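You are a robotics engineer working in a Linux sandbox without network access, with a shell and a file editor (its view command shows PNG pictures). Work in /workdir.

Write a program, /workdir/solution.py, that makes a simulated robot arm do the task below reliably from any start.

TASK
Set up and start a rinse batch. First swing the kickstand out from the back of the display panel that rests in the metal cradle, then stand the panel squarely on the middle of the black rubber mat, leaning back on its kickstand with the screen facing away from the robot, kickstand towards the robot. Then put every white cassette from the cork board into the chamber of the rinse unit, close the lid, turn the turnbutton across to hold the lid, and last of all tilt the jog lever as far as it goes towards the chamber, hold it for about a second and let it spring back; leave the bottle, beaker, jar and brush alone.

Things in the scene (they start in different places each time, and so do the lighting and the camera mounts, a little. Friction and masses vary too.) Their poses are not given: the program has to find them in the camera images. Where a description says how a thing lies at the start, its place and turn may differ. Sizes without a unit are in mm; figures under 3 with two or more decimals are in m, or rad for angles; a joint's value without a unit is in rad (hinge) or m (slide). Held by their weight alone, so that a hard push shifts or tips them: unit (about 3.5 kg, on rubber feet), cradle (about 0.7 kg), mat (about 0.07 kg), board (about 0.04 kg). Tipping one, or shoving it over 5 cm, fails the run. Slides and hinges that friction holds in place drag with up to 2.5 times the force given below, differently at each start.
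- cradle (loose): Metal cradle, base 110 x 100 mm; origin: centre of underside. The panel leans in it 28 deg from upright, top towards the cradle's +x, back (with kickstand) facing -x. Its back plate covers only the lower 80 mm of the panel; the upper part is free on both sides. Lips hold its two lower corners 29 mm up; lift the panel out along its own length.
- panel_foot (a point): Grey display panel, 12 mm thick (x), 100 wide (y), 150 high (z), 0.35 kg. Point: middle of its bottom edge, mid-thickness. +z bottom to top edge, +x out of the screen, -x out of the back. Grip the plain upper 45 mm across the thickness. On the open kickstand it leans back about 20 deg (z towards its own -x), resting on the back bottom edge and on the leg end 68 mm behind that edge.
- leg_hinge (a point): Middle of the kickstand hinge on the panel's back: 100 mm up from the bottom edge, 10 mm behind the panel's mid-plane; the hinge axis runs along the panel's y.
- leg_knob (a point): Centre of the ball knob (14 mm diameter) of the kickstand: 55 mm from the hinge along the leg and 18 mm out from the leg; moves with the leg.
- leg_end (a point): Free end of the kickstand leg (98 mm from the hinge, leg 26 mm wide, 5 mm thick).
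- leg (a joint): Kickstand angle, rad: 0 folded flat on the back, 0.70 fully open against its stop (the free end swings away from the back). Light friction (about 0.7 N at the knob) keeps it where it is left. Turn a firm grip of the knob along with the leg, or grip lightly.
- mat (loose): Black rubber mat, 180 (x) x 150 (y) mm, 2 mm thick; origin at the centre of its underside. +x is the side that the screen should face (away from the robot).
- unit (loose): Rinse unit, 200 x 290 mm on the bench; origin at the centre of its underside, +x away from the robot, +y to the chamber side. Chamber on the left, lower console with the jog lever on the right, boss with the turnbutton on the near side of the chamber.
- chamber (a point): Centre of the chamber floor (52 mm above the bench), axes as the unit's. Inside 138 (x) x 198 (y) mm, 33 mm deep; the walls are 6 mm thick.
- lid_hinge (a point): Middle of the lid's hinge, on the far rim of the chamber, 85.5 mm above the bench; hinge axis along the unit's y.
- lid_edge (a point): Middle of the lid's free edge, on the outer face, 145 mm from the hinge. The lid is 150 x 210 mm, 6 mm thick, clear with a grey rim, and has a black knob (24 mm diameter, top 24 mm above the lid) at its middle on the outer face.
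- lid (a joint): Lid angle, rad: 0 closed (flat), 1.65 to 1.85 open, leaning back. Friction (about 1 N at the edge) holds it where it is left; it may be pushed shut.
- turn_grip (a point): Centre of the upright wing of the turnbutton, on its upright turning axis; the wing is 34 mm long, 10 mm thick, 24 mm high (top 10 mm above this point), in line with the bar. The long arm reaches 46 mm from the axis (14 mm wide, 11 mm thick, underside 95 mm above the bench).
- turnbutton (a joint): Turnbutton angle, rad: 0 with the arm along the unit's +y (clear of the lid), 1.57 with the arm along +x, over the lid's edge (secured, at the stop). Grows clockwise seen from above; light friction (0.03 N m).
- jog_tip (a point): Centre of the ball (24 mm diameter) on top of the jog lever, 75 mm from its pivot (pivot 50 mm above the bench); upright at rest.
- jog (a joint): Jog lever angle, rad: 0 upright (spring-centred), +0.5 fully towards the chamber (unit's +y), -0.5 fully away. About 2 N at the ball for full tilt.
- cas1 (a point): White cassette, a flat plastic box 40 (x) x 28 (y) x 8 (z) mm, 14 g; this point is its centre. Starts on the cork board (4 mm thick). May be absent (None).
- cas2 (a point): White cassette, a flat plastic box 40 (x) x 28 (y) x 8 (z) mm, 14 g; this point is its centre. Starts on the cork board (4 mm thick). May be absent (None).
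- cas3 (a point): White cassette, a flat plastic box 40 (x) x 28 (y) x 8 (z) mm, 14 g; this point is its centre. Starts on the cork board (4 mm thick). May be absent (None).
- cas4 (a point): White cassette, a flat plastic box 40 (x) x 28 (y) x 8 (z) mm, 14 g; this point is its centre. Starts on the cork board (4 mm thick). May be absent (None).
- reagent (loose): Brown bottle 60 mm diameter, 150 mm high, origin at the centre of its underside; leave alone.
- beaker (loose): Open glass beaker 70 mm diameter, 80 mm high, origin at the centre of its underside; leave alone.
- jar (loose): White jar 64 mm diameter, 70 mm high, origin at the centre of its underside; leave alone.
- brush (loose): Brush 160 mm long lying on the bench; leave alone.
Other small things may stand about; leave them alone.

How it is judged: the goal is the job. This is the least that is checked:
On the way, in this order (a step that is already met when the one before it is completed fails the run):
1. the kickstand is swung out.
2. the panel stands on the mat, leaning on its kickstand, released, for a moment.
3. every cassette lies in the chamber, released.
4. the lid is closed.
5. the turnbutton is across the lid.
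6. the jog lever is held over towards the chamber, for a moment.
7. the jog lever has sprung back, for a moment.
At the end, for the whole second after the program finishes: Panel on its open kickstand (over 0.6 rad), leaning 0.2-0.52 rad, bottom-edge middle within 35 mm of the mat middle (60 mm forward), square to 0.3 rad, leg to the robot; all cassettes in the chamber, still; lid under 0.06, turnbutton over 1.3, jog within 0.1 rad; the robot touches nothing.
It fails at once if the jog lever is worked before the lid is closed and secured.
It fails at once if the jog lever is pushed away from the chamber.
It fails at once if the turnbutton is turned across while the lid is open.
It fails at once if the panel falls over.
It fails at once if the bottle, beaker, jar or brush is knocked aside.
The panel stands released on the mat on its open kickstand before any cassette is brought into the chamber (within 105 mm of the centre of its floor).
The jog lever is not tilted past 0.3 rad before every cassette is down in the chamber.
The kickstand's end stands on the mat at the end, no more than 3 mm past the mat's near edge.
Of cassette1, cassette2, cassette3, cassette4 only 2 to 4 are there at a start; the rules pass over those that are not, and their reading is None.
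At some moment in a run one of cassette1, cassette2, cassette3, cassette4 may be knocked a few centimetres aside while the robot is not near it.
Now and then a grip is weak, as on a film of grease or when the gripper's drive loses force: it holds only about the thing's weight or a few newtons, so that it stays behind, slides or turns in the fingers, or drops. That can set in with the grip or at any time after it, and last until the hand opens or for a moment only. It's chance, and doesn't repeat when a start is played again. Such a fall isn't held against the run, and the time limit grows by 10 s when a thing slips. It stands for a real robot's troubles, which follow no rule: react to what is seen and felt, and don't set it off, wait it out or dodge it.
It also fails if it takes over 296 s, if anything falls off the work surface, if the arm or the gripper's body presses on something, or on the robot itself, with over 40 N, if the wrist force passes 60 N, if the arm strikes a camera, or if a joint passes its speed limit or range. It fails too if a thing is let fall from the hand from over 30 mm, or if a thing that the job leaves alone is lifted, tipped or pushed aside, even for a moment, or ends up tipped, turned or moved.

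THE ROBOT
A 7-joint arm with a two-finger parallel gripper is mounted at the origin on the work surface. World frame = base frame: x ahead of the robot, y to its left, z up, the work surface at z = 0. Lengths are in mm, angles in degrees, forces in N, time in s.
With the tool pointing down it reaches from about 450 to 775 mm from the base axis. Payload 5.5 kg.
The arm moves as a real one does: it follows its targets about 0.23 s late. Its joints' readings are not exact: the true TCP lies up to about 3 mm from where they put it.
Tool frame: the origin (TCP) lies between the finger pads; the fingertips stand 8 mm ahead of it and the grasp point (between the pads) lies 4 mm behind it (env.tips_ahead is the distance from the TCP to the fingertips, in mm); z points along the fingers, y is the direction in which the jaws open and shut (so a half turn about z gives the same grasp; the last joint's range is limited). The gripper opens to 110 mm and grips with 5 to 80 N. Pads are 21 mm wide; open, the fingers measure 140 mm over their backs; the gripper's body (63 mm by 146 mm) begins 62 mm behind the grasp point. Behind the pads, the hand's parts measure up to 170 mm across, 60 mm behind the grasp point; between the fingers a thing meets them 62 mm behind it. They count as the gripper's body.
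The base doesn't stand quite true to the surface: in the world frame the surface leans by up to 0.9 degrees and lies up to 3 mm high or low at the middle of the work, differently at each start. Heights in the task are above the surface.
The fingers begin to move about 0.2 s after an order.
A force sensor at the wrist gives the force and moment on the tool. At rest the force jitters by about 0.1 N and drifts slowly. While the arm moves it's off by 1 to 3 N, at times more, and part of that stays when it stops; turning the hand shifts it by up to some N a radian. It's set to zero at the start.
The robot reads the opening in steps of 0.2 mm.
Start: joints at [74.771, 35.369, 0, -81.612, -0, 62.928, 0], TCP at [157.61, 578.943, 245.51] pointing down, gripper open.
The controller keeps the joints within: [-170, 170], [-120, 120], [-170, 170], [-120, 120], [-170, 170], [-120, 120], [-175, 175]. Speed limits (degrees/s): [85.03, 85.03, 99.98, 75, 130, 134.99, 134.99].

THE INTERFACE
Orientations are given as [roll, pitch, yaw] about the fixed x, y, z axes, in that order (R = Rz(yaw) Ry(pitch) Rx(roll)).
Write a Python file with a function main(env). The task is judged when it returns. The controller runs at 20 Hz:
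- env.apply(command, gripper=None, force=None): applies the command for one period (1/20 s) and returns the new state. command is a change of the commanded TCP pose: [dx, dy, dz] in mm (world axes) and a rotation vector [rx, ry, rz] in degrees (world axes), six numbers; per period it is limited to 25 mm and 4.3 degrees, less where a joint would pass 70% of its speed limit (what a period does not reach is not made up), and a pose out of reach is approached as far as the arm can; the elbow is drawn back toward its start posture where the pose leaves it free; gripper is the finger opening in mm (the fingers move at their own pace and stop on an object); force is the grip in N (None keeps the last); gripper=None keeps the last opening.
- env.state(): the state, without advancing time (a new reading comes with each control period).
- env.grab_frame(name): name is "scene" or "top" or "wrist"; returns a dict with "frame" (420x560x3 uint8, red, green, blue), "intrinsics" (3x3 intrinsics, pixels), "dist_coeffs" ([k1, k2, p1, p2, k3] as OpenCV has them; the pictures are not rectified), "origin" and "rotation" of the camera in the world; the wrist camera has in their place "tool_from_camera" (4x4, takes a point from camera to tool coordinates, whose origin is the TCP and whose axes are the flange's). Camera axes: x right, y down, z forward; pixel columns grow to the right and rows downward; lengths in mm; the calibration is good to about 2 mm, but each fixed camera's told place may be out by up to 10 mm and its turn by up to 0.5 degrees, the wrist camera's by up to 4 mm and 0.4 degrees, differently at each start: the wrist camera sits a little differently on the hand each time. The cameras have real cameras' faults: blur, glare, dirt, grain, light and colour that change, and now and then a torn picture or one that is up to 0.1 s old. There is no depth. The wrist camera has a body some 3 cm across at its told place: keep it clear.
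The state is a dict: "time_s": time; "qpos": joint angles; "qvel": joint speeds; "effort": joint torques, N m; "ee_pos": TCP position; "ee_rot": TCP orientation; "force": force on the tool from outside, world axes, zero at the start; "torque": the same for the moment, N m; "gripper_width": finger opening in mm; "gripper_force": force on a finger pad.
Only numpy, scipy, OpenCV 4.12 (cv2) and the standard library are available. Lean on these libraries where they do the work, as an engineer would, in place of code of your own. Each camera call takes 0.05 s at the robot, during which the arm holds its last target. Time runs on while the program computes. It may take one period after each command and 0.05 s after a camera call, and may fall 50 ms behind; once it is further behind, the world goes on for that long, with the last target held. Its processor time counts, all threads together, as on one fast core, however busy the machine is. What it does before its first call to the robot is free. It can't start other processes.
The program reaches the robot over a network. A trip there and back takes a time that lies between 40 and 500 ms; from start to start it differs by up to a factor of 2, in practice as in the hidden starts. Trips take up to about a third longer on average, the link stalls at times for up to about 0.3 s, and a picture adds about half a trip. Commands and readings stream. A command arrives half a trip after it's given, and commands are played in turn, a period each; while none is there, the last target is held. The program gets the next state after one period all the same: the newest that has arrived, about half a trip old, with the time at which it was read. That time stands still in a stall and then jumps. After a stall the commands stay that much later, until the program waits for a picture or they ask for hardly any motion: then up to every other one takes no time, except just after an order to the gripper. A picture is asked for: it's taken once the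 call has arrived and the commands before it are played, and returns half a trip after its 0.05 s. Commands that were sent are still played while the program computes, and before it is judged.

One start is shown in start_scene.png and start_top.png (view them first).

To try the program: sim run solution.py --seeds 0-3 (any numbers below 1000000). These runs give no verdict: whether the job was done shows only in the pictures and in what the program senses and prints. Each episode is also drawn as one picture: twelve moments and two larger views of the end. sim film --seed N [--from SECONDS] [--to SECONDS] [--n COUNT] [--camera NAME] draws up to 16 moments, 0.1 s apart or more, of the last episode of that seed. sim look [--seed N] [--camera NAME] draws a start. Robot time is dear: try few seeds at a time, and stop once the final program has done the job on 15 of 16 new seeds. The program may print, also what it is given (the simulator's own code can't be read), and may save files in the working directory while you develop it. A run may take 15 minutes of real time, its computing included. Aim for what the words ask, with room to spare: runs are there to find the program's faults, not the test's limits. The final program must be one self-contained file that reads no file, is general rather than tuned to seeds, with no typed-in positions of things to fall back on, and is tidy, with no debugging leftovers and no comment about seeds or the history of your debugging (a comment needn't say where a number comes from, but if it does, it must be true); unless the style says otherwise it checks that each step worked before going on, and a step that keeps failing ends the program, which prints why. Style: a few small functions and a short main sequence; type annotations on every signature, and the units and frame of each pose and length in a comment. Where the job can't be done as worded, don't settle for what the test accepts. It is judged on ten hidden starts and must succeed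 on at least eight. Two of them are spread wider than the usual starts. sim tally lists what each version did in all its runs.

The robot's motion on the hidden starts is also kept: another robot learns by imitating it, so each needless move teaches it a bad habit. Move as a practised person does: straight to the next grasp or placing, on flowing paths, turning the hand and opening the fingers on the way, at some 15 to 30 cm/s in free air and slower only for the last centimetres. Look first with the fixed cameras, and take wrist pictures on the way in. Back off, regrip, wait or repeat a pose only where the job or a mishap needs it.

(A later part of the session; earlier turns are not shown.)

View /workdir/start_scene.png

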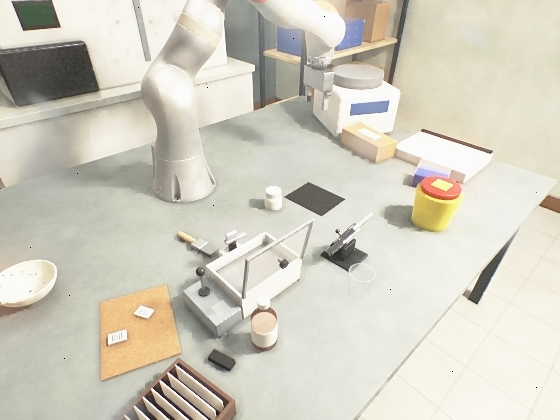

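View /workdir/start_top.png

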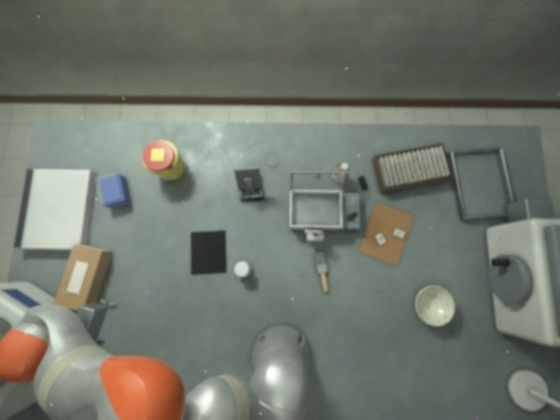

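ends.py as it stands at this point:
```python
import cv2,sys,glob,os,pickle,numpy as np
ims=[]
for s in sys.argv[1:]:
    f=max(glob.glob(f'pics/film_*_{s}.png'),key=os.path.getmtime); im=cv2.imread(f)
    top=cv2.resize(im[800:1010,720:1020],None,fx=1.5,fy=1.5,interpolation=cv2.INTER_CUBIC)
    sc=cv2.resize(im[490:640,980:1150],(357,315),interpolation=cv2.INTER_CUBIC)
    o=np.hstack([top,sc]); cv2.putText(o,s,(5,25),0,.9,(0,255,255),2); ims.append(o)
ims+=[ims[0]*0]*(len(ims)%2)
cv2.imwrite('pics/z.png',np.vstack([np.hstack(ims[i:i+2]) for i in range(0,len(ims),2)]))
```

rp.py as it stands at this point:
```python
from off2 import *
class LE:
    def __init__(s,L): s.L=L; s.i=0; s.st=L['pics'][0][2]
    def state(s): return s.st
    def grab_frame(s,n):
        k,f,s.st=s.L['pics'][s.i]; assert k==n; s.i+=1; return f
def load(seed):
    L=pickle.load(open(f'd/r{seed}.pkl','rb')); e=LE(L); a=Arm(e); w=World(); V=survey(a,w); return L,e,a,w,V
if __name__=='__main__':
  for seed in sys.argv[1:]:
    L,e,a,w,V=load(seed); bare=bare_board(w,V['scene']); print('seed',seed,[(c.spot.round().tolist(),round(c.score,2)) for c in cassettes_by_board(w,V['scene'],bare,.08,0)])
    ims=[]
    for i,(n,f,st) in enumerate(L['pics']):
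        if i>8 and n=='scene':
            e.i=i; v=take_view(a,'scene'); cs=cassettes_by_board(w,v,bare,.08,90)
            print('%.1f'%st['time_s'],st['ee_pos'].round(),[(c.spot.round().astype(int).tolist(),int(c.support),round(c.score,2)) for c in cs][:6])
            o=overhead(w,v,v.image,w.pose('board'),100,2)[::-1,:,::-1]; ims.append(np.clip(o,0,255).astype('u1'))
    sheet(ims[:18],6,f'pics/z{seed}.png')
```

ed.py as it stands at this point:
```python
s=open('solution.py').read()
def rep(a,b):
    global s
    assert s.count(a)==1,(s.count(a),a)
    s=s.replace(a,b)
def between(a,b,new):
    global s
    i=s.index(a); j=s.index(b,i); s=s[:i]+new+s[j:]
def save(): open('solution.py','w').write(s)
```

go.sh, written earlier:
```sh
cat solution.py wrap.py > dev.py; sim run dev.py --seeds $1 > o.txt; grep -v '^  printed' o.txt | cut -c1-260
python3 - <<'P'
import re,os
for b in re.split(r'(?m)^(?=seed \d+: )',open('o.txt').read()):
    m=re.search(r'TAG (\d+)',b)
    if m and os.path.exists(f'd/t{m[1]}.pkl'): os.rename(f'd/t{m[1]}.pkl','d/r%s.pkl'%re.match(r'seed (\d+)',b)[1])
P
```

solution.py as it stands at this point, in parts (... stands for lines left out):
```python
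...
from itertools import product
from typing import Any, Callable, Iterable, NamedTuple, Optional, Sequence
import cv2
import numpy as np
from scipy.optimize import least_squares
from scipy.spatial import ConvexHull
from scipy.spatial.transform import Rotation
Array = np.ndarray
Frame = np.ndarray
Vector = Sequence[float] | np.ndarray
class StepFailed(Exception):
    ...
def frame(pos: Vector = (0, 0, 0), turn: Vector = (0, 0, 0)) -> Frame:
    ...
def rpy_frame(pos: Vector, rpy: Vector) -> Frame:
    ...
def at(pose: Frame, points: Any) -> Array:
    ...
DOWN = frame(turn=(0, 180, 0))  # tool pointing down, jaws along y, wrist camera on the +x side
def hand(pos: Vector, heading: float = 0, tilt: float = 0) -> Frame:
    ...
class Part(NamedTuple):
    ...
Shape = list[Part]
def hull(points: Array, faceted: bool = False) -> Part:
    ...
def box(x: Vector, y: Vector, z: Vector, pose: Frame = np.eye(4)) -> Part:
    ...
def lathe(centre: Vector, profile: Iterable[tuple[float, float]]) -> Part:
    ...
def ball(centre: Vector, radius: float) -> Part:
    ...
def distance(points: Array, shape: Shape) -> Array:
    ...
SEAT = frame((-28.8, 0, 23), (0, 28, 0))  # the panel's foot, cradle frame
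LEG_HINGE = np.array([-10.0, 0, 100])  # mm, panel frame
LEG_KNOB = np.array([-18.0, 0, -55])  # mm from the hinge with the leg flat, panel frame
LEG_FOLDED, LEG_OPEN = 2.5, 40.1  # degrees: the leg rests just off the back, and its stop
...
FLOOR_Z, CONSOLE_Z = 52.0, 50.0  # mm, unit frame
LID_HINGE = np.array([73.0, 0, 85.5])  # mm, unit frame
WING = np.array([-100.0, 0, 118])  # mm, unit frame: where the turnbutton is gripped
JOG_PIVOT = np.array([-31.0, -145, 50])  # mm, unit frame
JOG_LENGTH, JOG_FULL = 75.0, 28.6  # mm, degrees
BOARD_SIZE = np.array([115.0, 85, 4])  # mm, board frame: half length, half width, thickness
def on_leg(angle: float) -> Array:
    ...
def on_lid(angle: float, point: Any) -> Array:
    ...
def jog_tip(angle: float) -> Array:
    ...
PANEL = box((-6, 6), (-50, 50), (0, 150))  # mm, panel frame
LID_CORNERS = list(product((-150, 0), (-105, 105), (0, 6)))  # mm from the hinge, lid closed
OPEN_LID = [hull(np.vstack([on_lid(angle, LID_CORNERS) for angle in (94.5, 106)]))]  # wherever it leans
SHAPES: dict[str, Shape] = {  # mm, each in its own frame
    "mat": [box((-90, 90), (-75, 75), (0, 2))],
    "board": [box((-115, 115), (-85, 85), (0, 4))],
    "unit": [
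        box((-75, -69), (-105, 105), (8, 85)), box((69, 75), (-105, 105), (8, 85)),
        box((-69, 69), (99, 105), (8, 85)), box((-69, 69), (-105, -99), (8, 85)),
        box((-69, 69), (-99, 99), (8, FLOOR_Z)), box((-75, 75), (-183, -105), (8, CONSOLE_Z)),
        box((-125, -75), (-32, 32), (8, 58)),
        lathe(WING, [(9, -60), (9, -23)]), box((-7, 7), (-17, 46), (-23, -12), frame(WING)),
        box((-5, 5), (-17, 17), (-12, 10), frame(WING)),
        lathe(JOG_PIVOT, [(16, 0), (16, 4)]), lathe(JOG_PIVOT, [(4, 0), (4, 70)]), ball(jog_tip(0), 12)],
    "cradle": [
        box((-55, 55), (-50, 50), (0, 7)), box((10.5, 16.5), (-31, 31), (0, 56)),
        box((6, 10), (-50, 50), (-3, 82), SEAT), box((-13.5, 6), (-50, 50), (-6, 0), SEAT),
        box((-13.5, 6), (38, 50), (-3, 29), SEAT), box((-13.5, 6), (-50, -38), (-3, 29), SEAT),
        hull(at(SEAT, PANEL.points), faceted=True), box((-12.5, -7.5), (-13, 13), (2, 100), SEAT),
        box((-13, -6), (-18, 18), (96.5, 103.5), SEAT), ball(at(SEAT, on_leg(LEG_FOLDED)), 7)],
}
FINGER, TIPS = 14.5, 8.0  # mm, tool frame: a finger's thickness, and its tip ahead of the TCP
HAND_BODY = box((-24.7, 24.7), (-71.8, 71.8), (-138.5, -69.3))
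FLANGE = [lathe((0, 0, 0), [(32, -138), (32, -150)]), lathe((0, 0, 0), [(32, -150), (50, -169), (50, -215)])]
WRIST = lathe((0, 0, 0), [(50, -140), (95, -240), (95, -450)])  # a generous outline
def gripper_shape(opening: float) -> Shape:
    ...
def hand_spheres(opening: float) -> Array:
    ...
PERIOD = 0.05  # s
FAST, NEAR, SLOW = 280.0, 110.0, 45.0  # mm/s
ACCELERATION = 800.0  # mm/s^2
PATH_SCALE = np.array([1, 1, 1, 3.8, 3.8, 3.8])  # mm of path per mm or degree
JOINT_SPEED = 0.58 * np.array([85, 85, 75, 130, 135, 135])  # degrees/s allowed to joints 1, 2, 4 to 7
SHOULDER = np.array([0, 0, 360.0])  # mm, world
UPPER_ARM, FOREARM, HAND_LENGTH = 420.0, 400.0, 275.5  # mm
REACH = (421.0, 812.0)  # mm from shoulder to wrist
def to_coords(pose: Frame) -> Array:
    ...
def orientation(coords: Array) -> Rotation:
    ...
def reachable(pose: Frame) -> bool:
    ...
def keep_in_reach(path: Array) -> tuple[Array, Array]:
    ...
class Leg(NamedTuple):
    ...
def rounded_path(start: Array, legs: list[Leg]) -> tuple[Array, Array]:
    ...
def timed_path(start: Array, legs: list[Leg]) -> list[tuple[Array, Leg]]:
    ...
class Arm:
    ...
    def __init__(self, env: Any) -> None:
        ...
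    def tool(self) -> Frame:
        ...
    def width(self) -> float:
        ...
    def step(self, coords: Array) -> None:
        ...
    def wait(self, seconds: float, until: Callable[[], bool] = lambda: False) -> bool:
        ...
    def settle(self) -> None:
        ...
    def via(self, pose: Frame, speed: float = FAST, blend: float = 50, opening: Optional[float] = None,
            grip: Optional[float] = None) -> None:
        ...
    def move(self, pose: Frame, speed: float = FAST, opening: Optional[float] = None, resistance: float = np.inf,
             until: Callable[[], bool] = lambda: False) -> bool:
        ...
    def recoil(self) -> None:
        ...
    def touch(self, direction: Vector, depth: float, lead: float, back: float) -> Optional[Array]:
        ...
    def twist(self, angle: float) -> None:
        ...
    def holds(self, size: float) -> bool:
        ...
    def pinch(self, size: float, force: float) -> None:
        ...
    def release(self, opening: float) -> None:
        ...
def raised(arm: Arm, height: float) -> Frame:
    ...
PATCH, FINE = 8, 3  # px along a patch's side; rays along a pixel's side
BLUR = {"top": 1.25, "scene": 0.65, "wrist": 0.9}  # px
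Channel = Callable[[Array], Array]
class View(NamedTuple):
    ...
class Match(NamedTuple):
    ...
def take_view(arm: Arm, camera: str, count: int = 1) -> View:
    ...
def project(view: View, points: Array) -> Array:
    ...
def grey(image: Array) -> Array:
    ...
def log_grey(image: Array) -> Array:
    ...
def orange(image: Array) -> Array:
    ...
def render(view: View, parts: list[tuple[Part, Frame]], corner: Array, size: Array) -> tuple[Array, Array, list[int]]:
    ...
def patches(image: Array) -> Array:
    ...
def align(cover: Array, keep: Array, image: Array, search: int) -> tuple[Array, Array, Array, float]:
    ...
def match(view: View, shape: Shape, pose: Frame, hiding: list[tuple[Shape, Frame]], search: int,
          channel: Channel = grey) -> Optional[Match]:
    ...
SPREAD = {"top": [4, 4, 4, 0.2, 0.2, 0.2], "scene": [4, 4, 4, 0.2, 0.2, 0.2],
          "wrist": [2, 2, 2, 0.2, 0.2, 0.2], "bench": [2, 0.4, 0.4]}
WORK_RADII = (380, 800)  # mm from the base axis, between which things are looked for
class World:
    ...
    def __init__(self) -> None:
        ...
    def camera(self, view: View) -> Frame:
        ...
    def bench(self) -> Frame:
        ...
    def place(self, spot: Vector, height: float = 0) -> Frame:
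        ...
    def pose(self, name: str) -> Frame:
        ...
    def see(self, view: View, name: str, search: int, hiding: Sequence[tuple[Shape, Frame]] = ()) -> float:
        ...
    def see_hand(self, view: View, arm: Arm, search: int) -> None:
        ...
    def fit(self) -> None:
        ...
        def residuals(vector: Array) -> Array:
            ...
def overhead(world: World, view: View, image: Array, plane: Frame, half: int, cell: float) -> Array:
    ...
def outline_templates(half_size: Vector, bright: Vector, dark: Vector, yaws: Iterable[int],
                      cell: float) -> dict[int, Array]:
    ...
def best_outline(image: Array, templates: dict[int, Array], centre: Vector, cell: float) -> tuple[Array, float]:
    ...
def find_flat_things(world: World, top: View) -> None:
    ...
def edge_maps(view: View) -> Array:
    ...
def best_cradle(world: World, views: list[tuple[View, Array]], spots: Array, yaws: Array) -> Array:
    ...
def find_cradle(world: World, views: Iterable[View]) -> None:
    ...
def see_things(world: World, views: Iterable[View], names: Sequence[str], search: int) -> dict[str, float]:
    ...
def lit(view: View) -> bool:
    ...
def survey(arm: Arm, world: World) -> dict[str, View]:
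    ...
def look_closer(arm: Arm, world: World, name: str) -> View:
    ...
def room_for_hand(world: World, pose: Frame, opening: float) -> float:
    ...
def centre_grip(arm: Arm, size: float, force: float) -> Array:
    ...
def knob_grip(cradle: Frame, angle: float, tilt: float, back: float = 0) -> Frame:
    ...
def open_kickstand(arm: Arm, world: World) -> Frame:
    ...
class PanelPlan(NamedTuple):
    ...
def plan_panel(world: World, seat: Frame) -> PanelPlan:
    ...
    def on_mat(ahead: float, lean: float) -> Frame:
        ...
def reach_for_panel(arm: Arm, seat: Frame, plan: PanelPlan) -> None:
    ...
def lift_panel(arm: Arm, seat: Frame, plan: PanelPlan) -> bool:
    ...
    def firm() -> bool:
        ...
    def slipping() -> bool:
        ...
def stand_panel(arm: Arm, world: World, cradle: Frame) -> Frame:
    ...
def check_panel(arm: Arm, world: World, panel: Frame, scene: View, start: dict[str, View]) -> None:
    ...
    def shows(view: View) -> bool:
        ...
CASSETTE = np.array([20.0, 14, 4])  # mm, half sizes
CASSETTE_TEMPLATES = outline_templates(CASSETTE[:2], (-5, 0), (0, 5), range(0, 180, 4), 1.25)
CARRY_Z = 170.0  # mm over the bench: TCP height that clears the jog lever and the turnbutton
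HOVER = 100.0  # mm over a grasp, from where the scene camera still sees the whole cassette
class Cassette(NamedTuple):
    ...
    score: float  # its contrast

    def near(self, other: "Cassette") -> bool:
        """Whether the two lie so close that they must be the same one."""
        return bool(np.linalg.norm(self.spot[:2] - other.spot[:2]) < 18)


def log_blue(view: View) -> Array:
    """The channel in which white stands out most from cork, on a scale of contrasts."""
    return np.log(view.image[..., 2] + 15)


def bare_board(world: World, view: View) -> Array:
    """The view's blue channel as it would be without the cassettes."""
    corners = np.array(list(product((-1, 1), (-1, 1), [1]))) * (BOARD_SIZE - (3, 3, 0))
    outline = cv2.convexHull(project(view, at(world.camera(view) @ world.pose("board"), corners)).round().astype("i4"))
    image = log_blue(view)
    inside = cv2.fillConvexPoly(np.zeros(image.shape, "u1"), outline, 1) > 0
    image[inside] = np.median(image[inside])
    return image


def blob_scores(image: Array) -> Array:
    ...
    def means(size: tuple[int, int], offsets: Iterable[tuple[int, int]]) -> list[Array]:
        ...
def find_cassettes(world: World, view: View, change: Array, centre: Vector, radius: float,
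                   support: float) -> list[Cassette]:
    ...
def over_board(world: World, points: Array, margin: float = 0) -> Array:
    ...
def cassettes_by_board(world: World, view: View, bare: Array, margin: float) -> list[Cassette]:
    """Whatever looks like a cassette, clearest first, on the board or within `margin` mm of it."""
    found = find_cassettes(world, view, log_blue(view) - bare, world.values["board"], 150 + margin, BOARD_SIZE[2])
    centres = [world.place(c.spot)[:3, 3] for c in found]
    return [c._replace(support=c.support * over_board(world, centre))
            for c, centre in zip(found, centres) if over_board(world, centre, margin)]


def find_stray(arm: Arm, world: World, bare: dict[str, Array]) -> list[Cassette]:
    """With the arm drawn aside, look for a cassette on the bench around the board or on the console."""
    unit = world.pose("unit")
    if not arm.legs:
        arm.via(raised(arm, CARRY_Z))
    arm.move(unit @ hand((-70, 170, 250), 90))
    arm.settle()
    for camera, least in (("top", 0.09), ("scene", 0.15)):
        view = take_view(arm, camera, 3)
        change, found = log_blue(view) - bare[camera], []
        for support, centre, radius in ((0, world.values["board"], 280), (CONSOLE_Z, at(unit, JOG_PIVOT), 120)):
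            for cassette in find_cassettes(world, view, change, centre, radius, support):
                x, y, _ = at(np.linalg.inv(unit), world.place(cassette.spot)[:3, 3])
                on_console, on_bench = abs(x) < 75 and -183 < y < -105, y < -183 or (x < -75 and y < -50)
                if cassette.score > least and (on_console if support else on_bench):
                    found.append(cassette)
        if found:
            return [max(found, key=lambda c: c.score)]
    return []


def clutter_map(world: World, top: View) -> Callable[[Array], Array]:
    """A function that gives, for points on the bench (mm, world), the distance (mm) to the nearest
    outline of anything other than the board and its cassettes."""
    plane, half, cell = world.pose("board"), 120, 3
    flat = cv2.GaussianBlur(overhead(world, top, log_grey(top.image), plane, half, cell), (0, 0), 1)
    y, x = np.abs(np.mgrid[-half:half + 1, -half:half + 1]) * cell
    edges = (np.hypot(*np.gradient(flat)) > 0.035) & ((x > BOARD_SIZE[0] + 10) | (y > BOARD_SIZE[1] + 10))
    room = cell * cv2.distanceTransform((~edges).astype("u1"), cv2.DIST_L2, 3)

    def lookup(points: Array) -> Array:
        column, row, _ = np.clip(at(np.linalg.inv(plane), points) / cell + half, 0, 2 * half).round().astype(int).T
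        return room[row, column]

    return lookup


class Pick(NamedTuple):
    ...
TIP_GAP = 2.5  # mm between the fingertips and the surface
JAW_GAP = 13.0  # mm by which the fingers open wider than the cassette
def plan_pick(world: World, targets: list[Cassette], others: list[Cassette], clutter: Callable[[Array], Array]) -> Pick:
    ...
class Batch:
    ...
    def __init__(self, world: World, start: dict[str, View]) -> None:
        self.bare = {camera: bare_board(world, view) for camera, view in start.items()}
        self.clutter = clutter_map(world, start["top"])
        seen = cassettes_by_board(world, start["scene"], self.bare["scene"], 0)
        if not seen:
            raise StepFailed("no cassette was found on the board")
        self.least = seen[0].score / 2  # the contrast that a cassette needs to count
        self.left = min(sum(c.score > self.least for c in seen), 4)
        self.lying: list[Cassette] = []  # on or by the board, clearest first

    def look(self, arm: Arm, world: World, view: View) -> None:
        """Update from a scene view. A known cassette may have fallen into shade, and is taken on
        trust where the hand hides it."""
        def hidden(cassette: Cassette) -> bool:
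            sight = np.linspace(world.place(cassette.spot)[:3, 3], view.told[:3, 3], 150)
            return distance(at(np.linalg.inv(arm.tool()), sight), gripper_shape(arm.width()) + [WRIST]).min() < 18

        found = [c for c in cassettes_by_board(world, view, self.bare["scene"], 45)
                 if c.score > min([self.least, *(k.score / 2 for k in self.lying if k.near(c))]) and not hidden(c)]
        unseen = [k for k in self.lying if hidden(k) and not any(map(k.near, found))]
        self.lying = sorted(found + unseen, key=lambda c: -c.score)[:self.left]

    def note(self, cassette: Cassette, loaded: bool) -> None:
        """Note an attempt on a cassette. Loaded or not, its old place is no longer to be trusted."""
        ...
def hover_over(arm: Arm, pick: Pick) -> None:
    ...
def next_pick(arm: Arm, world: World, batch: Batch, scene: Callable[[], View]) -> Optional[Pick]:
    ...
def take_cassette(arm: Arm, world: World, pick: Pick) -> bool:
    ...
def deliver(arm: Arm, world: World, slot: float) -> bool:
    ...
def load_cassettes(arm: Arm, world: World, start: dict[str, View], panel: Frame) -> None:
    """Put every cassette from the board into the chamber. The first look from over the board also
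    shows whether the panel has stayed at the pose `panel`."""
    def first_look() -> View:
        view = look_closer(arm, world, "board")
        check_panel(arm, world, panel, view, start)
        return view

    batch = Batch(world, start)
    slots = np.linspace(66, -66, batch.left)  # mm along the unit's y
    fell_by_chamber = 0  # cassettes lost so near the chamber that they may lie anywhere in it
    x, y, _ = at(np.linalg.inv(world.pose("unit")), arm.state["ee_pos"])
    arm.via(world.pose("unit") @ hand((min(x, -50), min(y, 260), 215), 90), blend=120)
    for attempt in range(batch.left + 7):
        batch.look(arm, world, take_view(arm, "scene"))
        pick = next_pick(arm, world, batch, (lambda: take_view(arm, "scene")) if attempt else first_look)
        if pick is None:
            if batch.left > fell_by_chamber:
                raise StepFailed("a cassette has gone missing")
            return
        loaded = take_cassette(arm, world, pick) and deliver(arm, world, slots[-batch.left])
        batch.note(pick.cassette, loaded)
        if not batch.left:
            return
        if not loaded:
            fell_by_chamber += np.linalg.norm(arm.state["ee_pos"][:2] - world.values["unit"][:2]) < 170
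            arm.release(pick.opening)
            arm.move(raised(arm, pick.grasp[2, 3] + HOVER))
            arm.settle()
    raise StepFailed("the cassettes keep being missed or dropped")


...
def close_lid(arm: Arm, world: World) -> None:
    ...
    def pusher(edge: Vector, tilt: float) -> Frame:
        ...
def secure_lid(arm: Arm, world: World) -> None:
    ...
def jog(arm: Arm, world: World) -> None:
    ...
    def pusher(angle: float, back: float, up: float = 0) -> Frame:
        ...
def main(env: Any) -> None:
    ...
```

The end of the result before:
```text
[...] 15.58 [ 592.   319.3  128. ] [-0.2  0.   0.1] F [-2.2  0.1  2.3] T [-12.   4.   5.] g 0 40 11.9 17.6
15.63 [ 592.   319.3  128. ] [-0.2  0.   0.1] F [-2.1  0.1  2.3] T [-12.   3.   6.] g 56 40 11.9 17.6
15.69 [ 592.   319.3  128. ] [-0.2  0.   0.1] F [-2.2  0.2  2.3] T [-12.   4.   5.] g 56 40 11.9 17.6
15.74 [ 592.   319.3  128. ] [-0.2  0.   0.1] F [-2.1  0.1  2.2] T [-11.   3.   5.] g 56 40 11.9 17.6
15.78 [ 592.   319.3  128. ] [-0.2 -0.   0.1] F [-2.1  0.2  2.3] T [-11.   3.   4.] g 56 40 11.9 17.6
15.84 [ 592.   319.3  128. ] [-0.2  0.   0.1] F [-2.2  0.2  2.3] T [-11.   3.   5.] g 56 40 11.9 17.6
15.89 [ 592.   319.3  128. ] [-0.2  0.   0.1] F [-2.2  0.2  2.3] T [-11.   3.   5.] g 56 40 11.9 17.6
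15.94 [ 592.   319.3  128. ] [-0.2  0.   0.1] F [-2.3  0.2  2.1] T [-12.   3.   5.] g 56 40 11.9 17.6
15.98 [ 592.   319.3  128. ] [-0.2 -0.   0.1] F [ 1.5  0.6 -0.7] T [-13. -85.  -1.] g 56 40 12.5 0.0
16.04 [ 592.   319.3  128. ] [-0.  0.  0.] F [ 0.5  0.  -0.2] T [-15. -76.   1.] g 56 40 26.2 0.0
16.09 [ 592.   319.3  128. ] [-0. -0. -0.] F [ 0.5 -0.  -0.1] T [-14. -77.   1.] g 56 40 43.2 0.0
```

```bash
cd /workdir && md5sum solution.py && sim run solution.py --seeds 103,200,201,202,203 | grep -v 'printed:' && python3 ends.py 103 200 201 202 203 100 101 102
```

View /workdir/pics/z.png

```text
6b7bd1dceb8e8f1ac3af0427b9e1167b  solution.py
seed 103: ran (83.87 s, 2.77 s of it while the program computed)
  peaks (forces smoothed over 0.04 s; joint_speed as a share of its limit): {'wrist_N': 19.81, 'joint_speed': 0.58}
    The rinse batch is started.
seed 200: ran (67.07 s, 1.77 s of it while the program computed)
  peaks (forces smoothed over 0.04 s; joint_speed as a share of its limit): {'wrist_N': 21.2, 'joint_speed': 0.53}
    The rinse batch is started.
seed 201: ran (80.14 s, 2.24 s of it while the program computed)
  peaks (forces smoothed over 0.04 s; joint_speed as a share of its limit): {'wrist_N': 19.14, 'joint_speed': 0.51}
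    The rinse batch is started.
seed 202: ran (68.92 s, 2.02 s of it while the program computed)
  peaks (forces smoothed over 0.04 s; joint_speed as a share of its limit): {'wrist_N': 21.01, 'joint_speed': 0.6}
    The rinse batch is started.
seed 203: ran (59.36 s, 1.59 s of it while the program computed)
  peaks (forces smoothed over 0.04 s; joint_speed as a share of its limit): {'wrist_N': 31.59, 'joint_speed': 0.55}
    The rinse batch is started.
seed 103 drawn, picture: /workdir/pics/film_87_103.png
seed 200 drawn, picture: /workdir/pics/film_87_200.png
seed 201 drawn, picture: /workdir/pics/film_87_201.png
seed 202 drawn, picture: /workdir/pics/film_87_202.png
seed 203 drawn, picture: /workdir/pics/film_87_203.png
5 run
```

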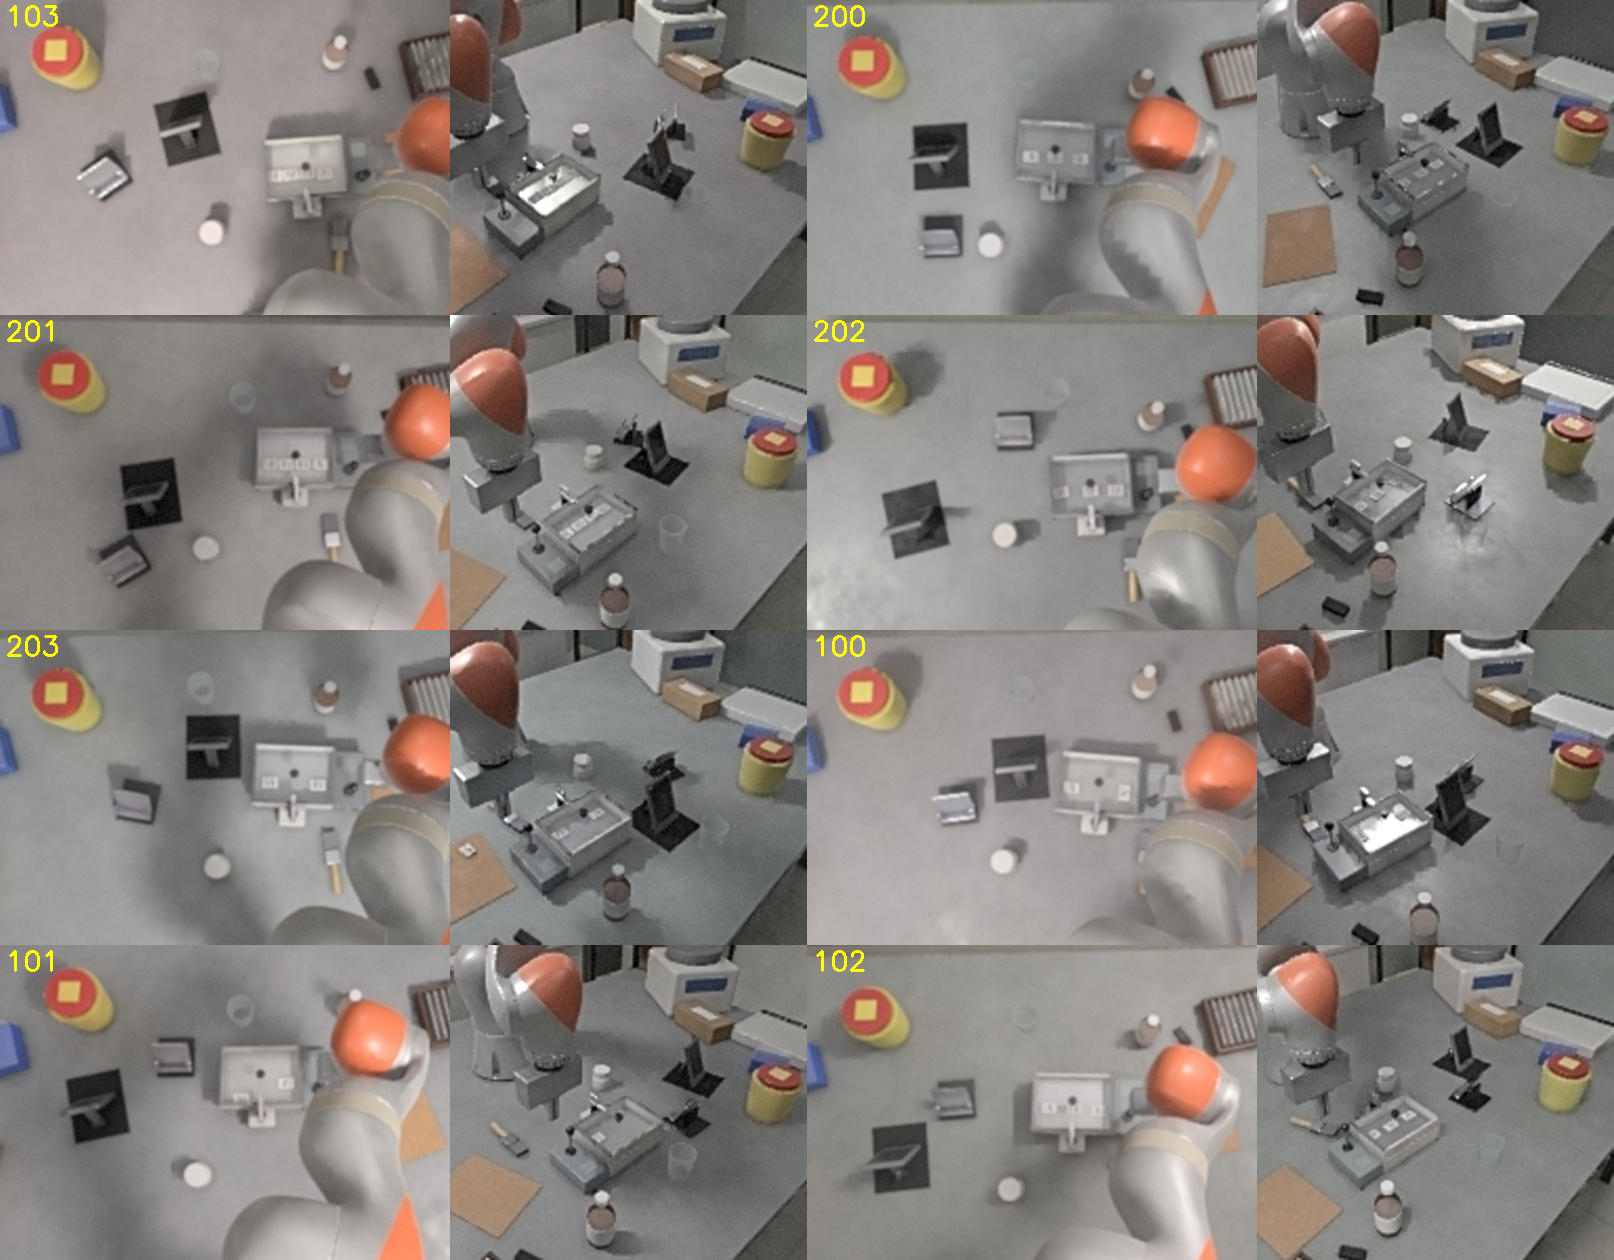

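```bash
cd /workdir && cat > cut0.py <<'E'

def open_kickstand(*a):
    a[0].wait(.1); raise StepFailed('cut')
E
sed 's/cat solution.py wrap.py/cat solution.py wrap.py cut0.py/' go.sh > go0.sh; cp pics/film_87_203.png pics/keep203.png; bash go0.sh 203 | head -4; cat > c2.py <<'E'
from rp import *
ims=[]
for seed in sys.argv[1:]:
    L,e,a,w,V=load(seed)
    for cam in ('scene','top'):
        print(seed,cam,[(c.spot.round().astype(int).tolist(),round(c.score,2)) for c in cassettes_by_board(w,V[cam],bare_board(w,V[cam]),0)])
        o=overhead(w,V[cam],V[cam].image,w.pose('board'),200,1)[::-1,:,::-1]; ims.append(np.clip(o,0,255).astype('u1'))
sheet(ims,2)
E
OMP_NUM_THREADS=1 python3 c2.py 203
```

View /workdir/pics/z.png

View /workdir/pics/keep203.png

```text
seed 203: ran (3.0 s, 0.68 s of it while the program computed)
  peaks (forces smoothed over 0.04 s; joint_speed as a share of its limit): {'wrist_N': 0.03, 'joint_speed': 0.0}
    survey 0.0-0.0 {'bench': [0.2, -0.2, 0.3], 'mat': [669.1, 131.4, 0.5], 'unit': [575.2, -83.4, -3.7], 'cradle': [519.5, 333.8, -11.9]}
    Stopped: cut.
203 scene [([525, -339, 108], 0.14), ([487, -394, 148], 0.11)]
203 top [([389, -333, 8], 0.4), ([417, -396, 80], 0.39), ([488, -397, 148], 0.38), ([528, -343, 108], 0.37)]
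```

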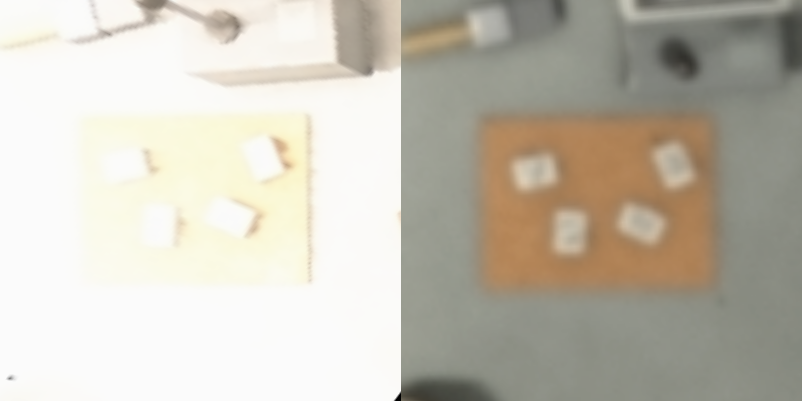

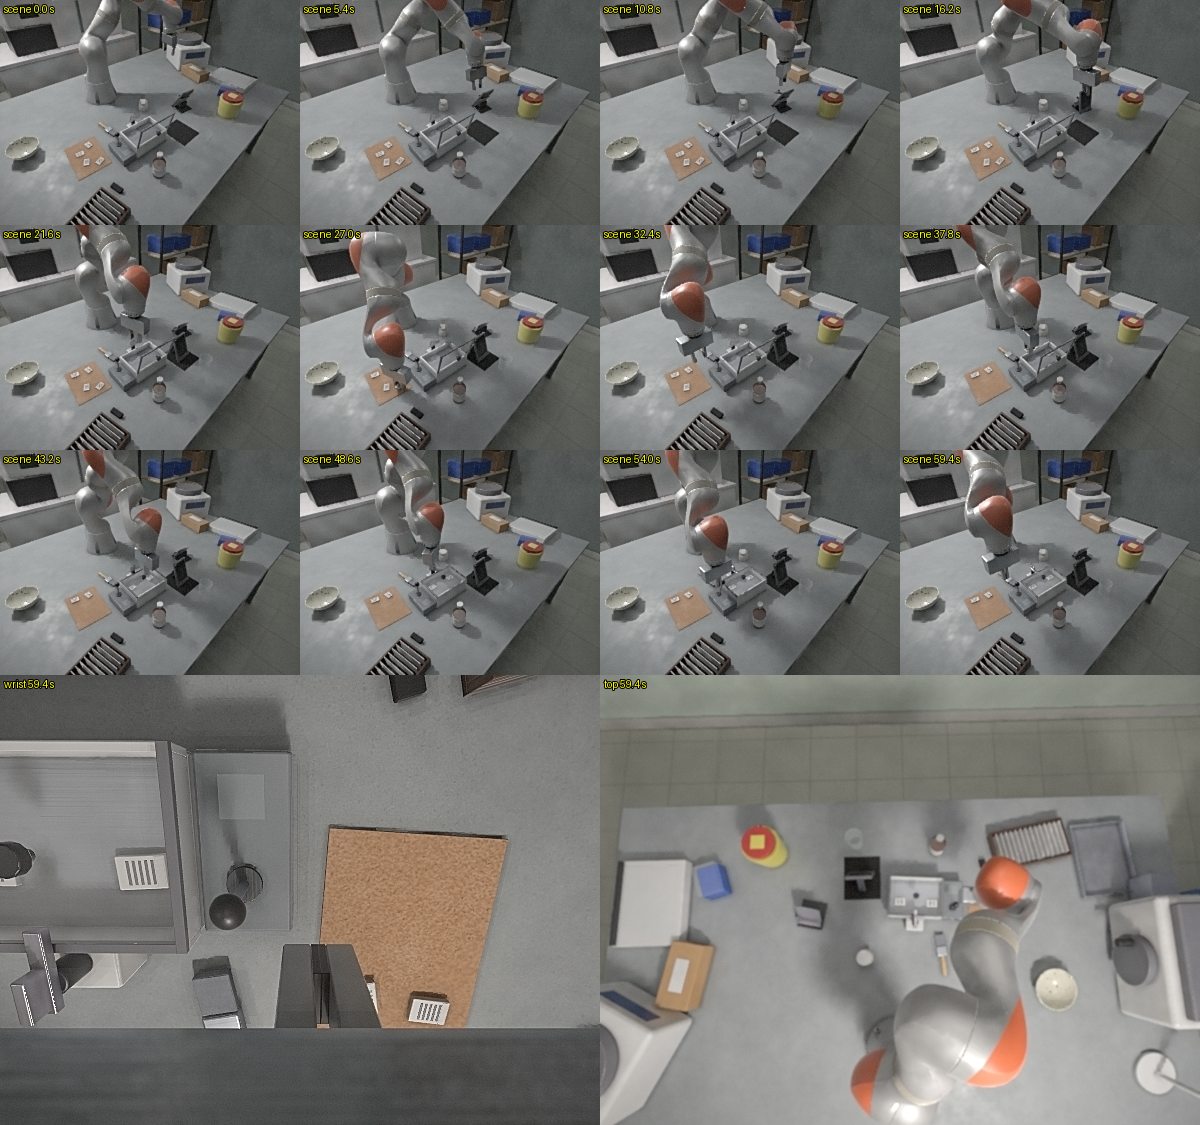

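```bash
cd /workdir && cat > c3.py <<'E'
from rp import *
import solution as S, glob, os
if not os.path.exists('d/starts.pkl'):
    D={}
    for s in range(32):
        a=Arm(Env(pickle.load(open(f'd/s{s}.pkl','rb')))); w=World(); V=survey(a,w); D[s]=(w.values,V)
    for p in glob.glob('d/r*.pkl'):
        s=int(p[3:-4])
        if s>31: L,e,a,w,V=load(s); D[s]=(w.values,V)
    pickle.dump(D,open('d/starts.pkl','wb'))
old=S.log_blue
def new(v):
    b=v.image[...,2]; return .6*np.log((b+15)/(280-b))
for s,(vals,V) in sorted(pickle.load(open('d/starts.pkl','rb')).items()):
    w=World(); w.values=vals; o=[]
    for f in (old,new):
        S.log_blue=f
        for cam in ('scene','top'): o.append(' '.join('%2.0f'%(100*c.score) for c in cassettes_by_board(w,V[cam],bare_board(w,V[cam]),0)).ljust(18))
    print('%3d'%s,'%3.0f %3.0f'%(np.median(V['scene'].image),np.median(V['top'].image)),'|'.join(o))
E
OMP_NUM_THREADS=1 python3 c3.py
```

```text
  0 147 115 64 62 56 52       |46 45 45 44 10    |88 75 75 67       |50 49 45 44  9    
  1 153  84 52 51             |36 35             |78 72             |33 32             
  2 150  70 57 56 52          |43 42 42          |83 81 79          |37 37 36          
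  3 158 103 66 62             |47 46  9          |89 83 10          |48 47             
  4 156  90 53 49             |48 46             |105 104  9  9     |49 46             
  5 143 111 56 54 53 49       |34 33 32 31       |77 75 75 71       |42 41 39 39       
  6 150  88 58 55 47 11 10    |47 46 44          |105 104 92 12 10  9  9  8|45 45 42          
  7 145 100 58 58 57 54       |45 45 42 41       |82 80 77 77  9    |47 45 43 41       
  8 194  32 35 32 30 29       |43 42 41 39       |86 82 76 76       |33 33 32 30       
  9 150 157 54 49             |31 30             |78 74             |53 51             
 10 148 123 55 54 53 51       |40 37 35 35       |71 71 71 66  9    |46 44 42 40       
 11 138 164 62 52             |29 28 12          |91 77             |61 54 20 12  9  9 
 12 168 118 38 38 33          |38 36 32          |76 74 66  9  8    |50 49 42          
 13 160  83 55 55             |39 35             |84 80             |35 31             
 14 154  85 52 49 48 46       |36 36 36 32 10  9 |86 83 83 81  8    |36 35 34 34 10  8 
 15 143 102 55 55             |42 41             |84 83             |48 47             
 16 151 109 48 35 31          |45 44 42          |81 62 59 10       |50 49 49          
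 17 197 111 36 35 31          |33 31 31          |75 74 64          |36 33 32          
 18 138 170 76 66 64 61  8  8 |38 37 36 34       |125 105 100 92 10  9|79 75 73 73       
 19 167  75 56 53 49          |45 45 44 10       |98 97 90  8       |43 41 41  9       
 20 140 106 64 61             |43 41 12  8       |94 89             |50 46 12          
 21 137  91 39 37             |37 35             |47 45             |36 35             
 22 158  92 57 53 53 51       |45 44 43 41  9  9 |96 90 89 88 10  8 |44 42 40 39  8  8 
 23 140  84 55 53 51          |42 41 38  8       |76 70 68  9       |41 39 36          
 24 157  59 54 50 48 45       |44 44 43 43       |92 90 85 84  8    |36 36 35 35       
 25 147  98 51 48 47 47       |38 35 35 35       |77 72 70 67       |46 43 42 41       
 26 135 106 53 48 42          |39 37 36          |100 95 89  9  8   |48 46 44          
 27 234  95 21 21 20          |38 33 33          |65 63 61          |41 36 36          
 28 167  45 57 55 55 52       |46 45 42 41       |98 96 95 88  9  9 |36 35 34 33       
 29 164  83 45 44             |43 42             |67 67             |36 35             
 30 164  88 53 50             |45 43  9  9       |89 85  9          |47 45  8          
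 31 156 100 42 41 31          |32 32 29          |85 84 68  9  9    |41 41 39          
 40 164 113 55 54             |42 39             |92 91  8          |47 44             
 41 145  95 58 56 55 54       |39 38 35 35       |76 73 71 68       |39 37 36 35       
 42 164  60 59 54 54 54       |43 42 39 37  8    |95 84 83 83  9  9  9  8|37 36 34 32       
 43 139  90 58 57 50          |44 43 42          |72 70 58          |40 39 36          
 44 166  96 57 52             |43 40             |84 77             |44 42             
 45 146 103 53 46             |36 36             |93 84             |35 33             
 46 140  36 59 59 55  9       |44 44 44          |103 94 93 11  8   |34 34 34          
 47 147  37 55 55 52 50       |44 43 42 39       |81 81 75 73 10  8 |34 33 32 30       
103 166 101 46 42 40 35 11    |38 35 34 34       |87 83 80 74 14 10 |42 40 39 38       
203 229 105 14 11             |40 39 38 37       |49 42 29 27 10 10  8|49 46 45 43
```

```bash
cd /workdir && cat > e9.py <<'E'
from ed import *
import ed
between('def log_blue','def bare_board','''def whiteness(view: View) -> Array:
    """The blue channel, in which white stands out most from cork, stretched at both ends so that
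    contrasts hold up in dim and in overexposed pictures."""
    blue = view.image[..., 2]
    return 0.6 * np.log((blue + 15) / (280 - blue))


''')
ed.s=ed.s.replace('log_blue','whiteness')
rep('''"""The view's blue channel as it would be''','''"""The view's whiteness as it would be''')
between('def find_stray','def clutter_map','''def find_stray(arm: Arm, world: World, bare: dict[str, Array]) -> list[Cassette]:
    """With the arm drawn aside, look with both fixed cameras for cassettes on and around the board
    and on the console."""
    unit = world.pose("unit")
    if not arm.legs:
        arm.via(raised(arm, CARRY_Z))
    arm.move(unit @ hand((-70, 170, 250), 90))
    arm.settle()
    for camera, least in (("top", 0.12), ("scene", 0.3)):
        view = take_view(arm, camera, 3)
        on_top = find_cassettes(world, view, whiteness(view) - bare[camera], at(unit, JOG_PIVOT), 120, CONSOLE_Z)
        found = []
        for cassette in cassettes_by_board(world, view, bare[camera], 180) + on_top:
            x, y, _ = at(np.linalg.inv(unit), world.place(cassette.spot)[:3, 3])
            on_console, on_bench = abs(x) < 75 and -183 < y < -105, y < -183 or (x < -75 and y < -50)
            if cassette.score > least and (on_console if cassette.support == CONSOLE_Z else on_bench):
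                found.append(cassette)
        if found:
            return [c for c in found if c.score > 0.7 * max(other.score for other in found)]
    return []


''')
between('        seen = cassettes_by_board(world, start["scene"]','        self.lying: list','''        scores = {camera: np.array([c.score for c in cassettes_by_board(world, view, self.bare[camera], 0)])
                  for camera, view in start.items()}
        self.least = {camera: 0.4 * s.max(initial=0.4) for camera, s in scores.items()}  # contrast needed to count
        counts = [min(int((s > self.least[camera]).sum()), 4) for camera, s in scores.items()]
        self.left = max(counts)
        if not self.left:
            raise StepFailed("no cassette was found on the board")
        self.doubtful = self.left - min(counts)  # seen by one camera only, or lost right by the chamber
''')
rep('''        found = [c for c in cassettes_by_board(world, view, self.bare["scene"], 45)
                 if c.score > min([self.least, *(k.score / 2 for k in self.lying if k.near(c))]) and not hidden(c)]''','''        def clear(cassette: Cassette) -> bool:
            return cassette.score > min([self.least["scene"], *(k.score / 2 for k in self.lying if k.near(cassette))])

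        found = [c for c in cassettes_by_board(world, view, self.bare["scene"], 45) if clear(c) and not hidden(c)]''')
rep('''    fell_by_chamber = 0  # cassettes lost so near the chamber that they may lie anywhere in it
''','')
rep("batch.left > fell_by_chamber","batch.left > batch.doubtful")
rep("fell_by_chamber += np","batch.doubtful += np")
rep("# seen by one camera only, or lost right by the chamber","# seen by one camera only, or perhaps dropped into the chamber")
save()
E
python3 e9.py; awk 'length>120' solution.py; cat > rp3.py <<'E'
from rp import *
import solution as S
for seed in sys.argv[1:]:
    L,e,a,w,V=load(seed); b=Batch(w,V); print(seed,b.left,b.doubtful,b.least); i=9; P=L['pics']
    while i<len(P):
        n,f,st=P[i]; e.i=i
        if n=='top':
            a.move=a.settle=a.via=lambda *k,**kw:None
            for cam in ('top',):
                v=take_view(a,cam,3); print('   all',[(c.spot.round().astype(int).tolist(),int(c.support),round(c.score,2)) for c in cassettes_by_board(w,v,b.bare[cam],180)])
            e.i=i; print('  stray',find_stray(a,w,b.bare)); i=e.i; continue
        if n=='scene' and i<len(P)-1:
            k=b.left; b.left=8; b.look(a,w,take_view(a,'scene')); b.left=k
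            print('  %.1f'%st['time_s'],st['ee_pos'].round(),[(c.spot.round().astype(int).tolist(),int(c.support),round(c.score,2)) for c in b.lying])
        i+=1
E
OMP_NUM_THREADS=1 python3 rp3.py 45 10 27 41 46
```

```text
45 2 0 {'top': np.float64(0.16000000000000003), 'scene': np.float64(0.3715299367904663)}
  24.2 [477. 172. 113.] [([480, -358, 172], 4, 0.76), ([498, -298, 164], 4, 0.73)]
  28.8 [ 500. -299.   89.] [([480, -358, 172], 4, 0.65), ([498, -298, 164], 4, 0.6)]
  39.2 [ 654. -175.  170.] [([480, -357, 172], 4, 0.77)]
  41.5 [ 482. -359.  101.] [([481, -357, 172], 4, 0.55)]
  48.3 [ 503. -513.  170.] []
   all [([621, -236, 60], 0, 0.22), ([504, -511, 48], 0, 0.21), ([532, -93, 92], 0, 0.15)]
  stray [Cassette(spot=array([ 621.4, -235.6,   60. ]), support=np.float64(0.0), score=0.22339721024036407), Cassette(spot=array([ 503.8, -510.8,   48. ]), support=np.float64(0.0), score=0.2072615921497345)]
  62.4 [580.  37.  75.] []
   all [([504, -511, 48], 0, 0.2), ([532, -93, 92], 0, 0.15)]
  stray [Cassette(spot=array([ 503.8, -510.8,   48. ]), support=np.float64(0.0), score=0.20405268669128418)]
10 4 0 {'top': np.float64(0.19017308950424194), 'scene': np.float64(0.2841550350189209)}
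  20.2 [450. 301. 116.] [([418, -403, 176], 4, 0.74), ([495, -330, 132], 4, 0.7), ([385, -335, 44], 4, 0.69), ([593, -412, 112], 0, 0.44)]
  25.9 [ 386. -335.   85.] [([494, -330, 132], 4, 0.78), ([384, -335, 40], 4, 0.6), ([419, -405, 176], 4, 0.54), ([593, -412, 108], 0, 0.48)]
  26.6 [ 386. -335.   85.] [([494, -330, 132], 4, 0.77), ([384, -335, 40], 4, 0.6), ([419, -405, 176], 4, 0.54), ([593, -412, 108], 0, 0.48)]
  35.2 [547.  58.  74.] [([418, -405, 176], 4, 0.66), ([495, -330, 132], 4, 0.63), ([593, -412, 112], 0, 0.34)]
  38.7 [ 424. -408.  100.] [([494, -330, 132], 4, 0.78), ([418, -405, 176], 4, 0.61), ([593, -412, 112], 0, 0.48)]
  44.3 [543.  14.  74.] [([495, -330, 132], 4, 0.65), ([593, -412, 112], 0, 0.32)]
  47.8 [ 499. -334.  101.] [([495, -330, 132], 4, 0.69), ([592, -412, 112], 0, 0.24)]
  54.1 [540. -30.  74.] [([593, -412, 112], 0, 0.37)]
  56.8 [ 597. -414.   99.] [([593, -412, 108], 0, 0.41)]
27 3 0 {'top': np.float64(0.16159036159515383), 'scene': np.float64(0.26203832626342777)}
  20.6 [479. 469. 116.] [([558, -398, 24], 4, 0.64), ([404, -379, 168], 4, 0.62), ([517, -326, 48], 4, 0.6)]
  25.7 [ 517. -329.   85.] [([558, -398, 24], 4, 0.7), ([404, -379, 168], 4, 0.62), ([517, -326, 48], 4, 0.6)]
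  26.2 [ 517. -329.   85.] [([558, -398, 24], 4, 0.7), ([404, -379, 168], 4, 0.62), ([517, -326, 48], 4, 0.6)]
  33.8 [577.  75.  74.] [([404, -379, 168], 4, 0.66), ([558, -398, 24], 4, 0.65)]
  36.9 [ 558. -402.  101.] [([558, -398, 24], 4, 0.67), ([404, -379, 168], 4, 0.66)]
  46.0 [574.   9.  74.] [([404, -379, 168], 4, 0.65)]
  49.2 [ 404. -384.   99.] [([404, -379, 168], 4, 0.64)]
41 4 0 {'top': np.float64(0.16000000000000003), 'scene': np.float64(0.30378208160400394)}
  20.9 [462. 146. 111.] [([432, -321, 132], 4, 0.76), ([408, -420, 84], 4, 0.73), ([319, -391, 148], 4, 0.71), ([306, -314, 160], 4, 0.7)]
  25.7 [ 412. -418.   95.] [([408, -420, 84], 4, 0.73), ([319, -391, 148], 4, 0.71), ([432, -321, 132], 4, 0.7), ([306, -314, 160], 4, 0.67)]
  26.1 [ 412. -418.   95.] [([408, -420, 84], 4, 0.73), ([319, -391, 148], 4, 0.71), ([432, -321, 132], 4, 0.7), ([307, -315, 160], 4, 0.67)]
  34.6 [580. -21.  74.] [([432, -321, 132], 4, 0.73), ([306, -314, 160], 4, 0.7), ([319, -391, 148], 4, 0.69)]
  38.2 [ 438. -321.  108.] [([432, -321, 132], 4, 0.73), ([319, -390, 148], 4, 0.73), ([306, -314, 160], 4, 0.7)]
  44.0 [583. -65.  74.] [([319, -391, 148], 4, 0.7), ([306, -314, 160], 4, 0.69)]
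  47.2 [ 314. -315.  105.] [([307, -315, 160], 4, 0.68), ([319, -391, 148], 4, 0.67)]
  50.4 [ 315. -313.  138.] [([299, -339, 164], 4, 0.72), ([319, -391, 148], 4, 0.68)]
  51.8 [ 326. -390.  108.] [([301, -339, 164], 4, 0.68), ([320, -391, 148], 4, 0.68)]
  57.6 [ 587. -109.   75.] [([300, -339, 164], 4, 0.74)]
  60.9 [ 306. -338.   99.] [([299, -339, 164], 4, 0.72)]
46 3 0 {'top': np.float64(0.16000000000000003), 'scene': np.float64(0.41347889900207524)}
  21.0 [425. 325. 110.] [([491, -333, 144], 4, 1.03), ([411, -371, 80], 4, 0.95), ([492, -405, 144], 4, 0.94)]
  25.5 [ 416. -365.   96.] [([491, -333, 144], 4, 0.96), ([411, -371, 80], 4, 0.96), ([492, -405, 144], 4, 0.6)]
  26.0 [ 416. -365.   96.] [([491, -333, 144], 4, 0.98), ([411, -371, 80], 4, 0.97), ([492, -405, 144], 4, 0.6)]
  33.9 [509.  -8.  72.] [([491, -333, 144], 4, 1.04), ([492, -405, 144], 4, 0.93)]
  37.2 [ 490. -330.  101.] [([491, -333, 144], 4, 1.05), ([492, -405, 144], 4, 0.94)]
  43.0 [511. -74.  73.] [([492, -405, 144], 4, 0.92)]
  46.5 [ 490. -404.  102.] [([492, -405, 144], 4, 0.96)]
```

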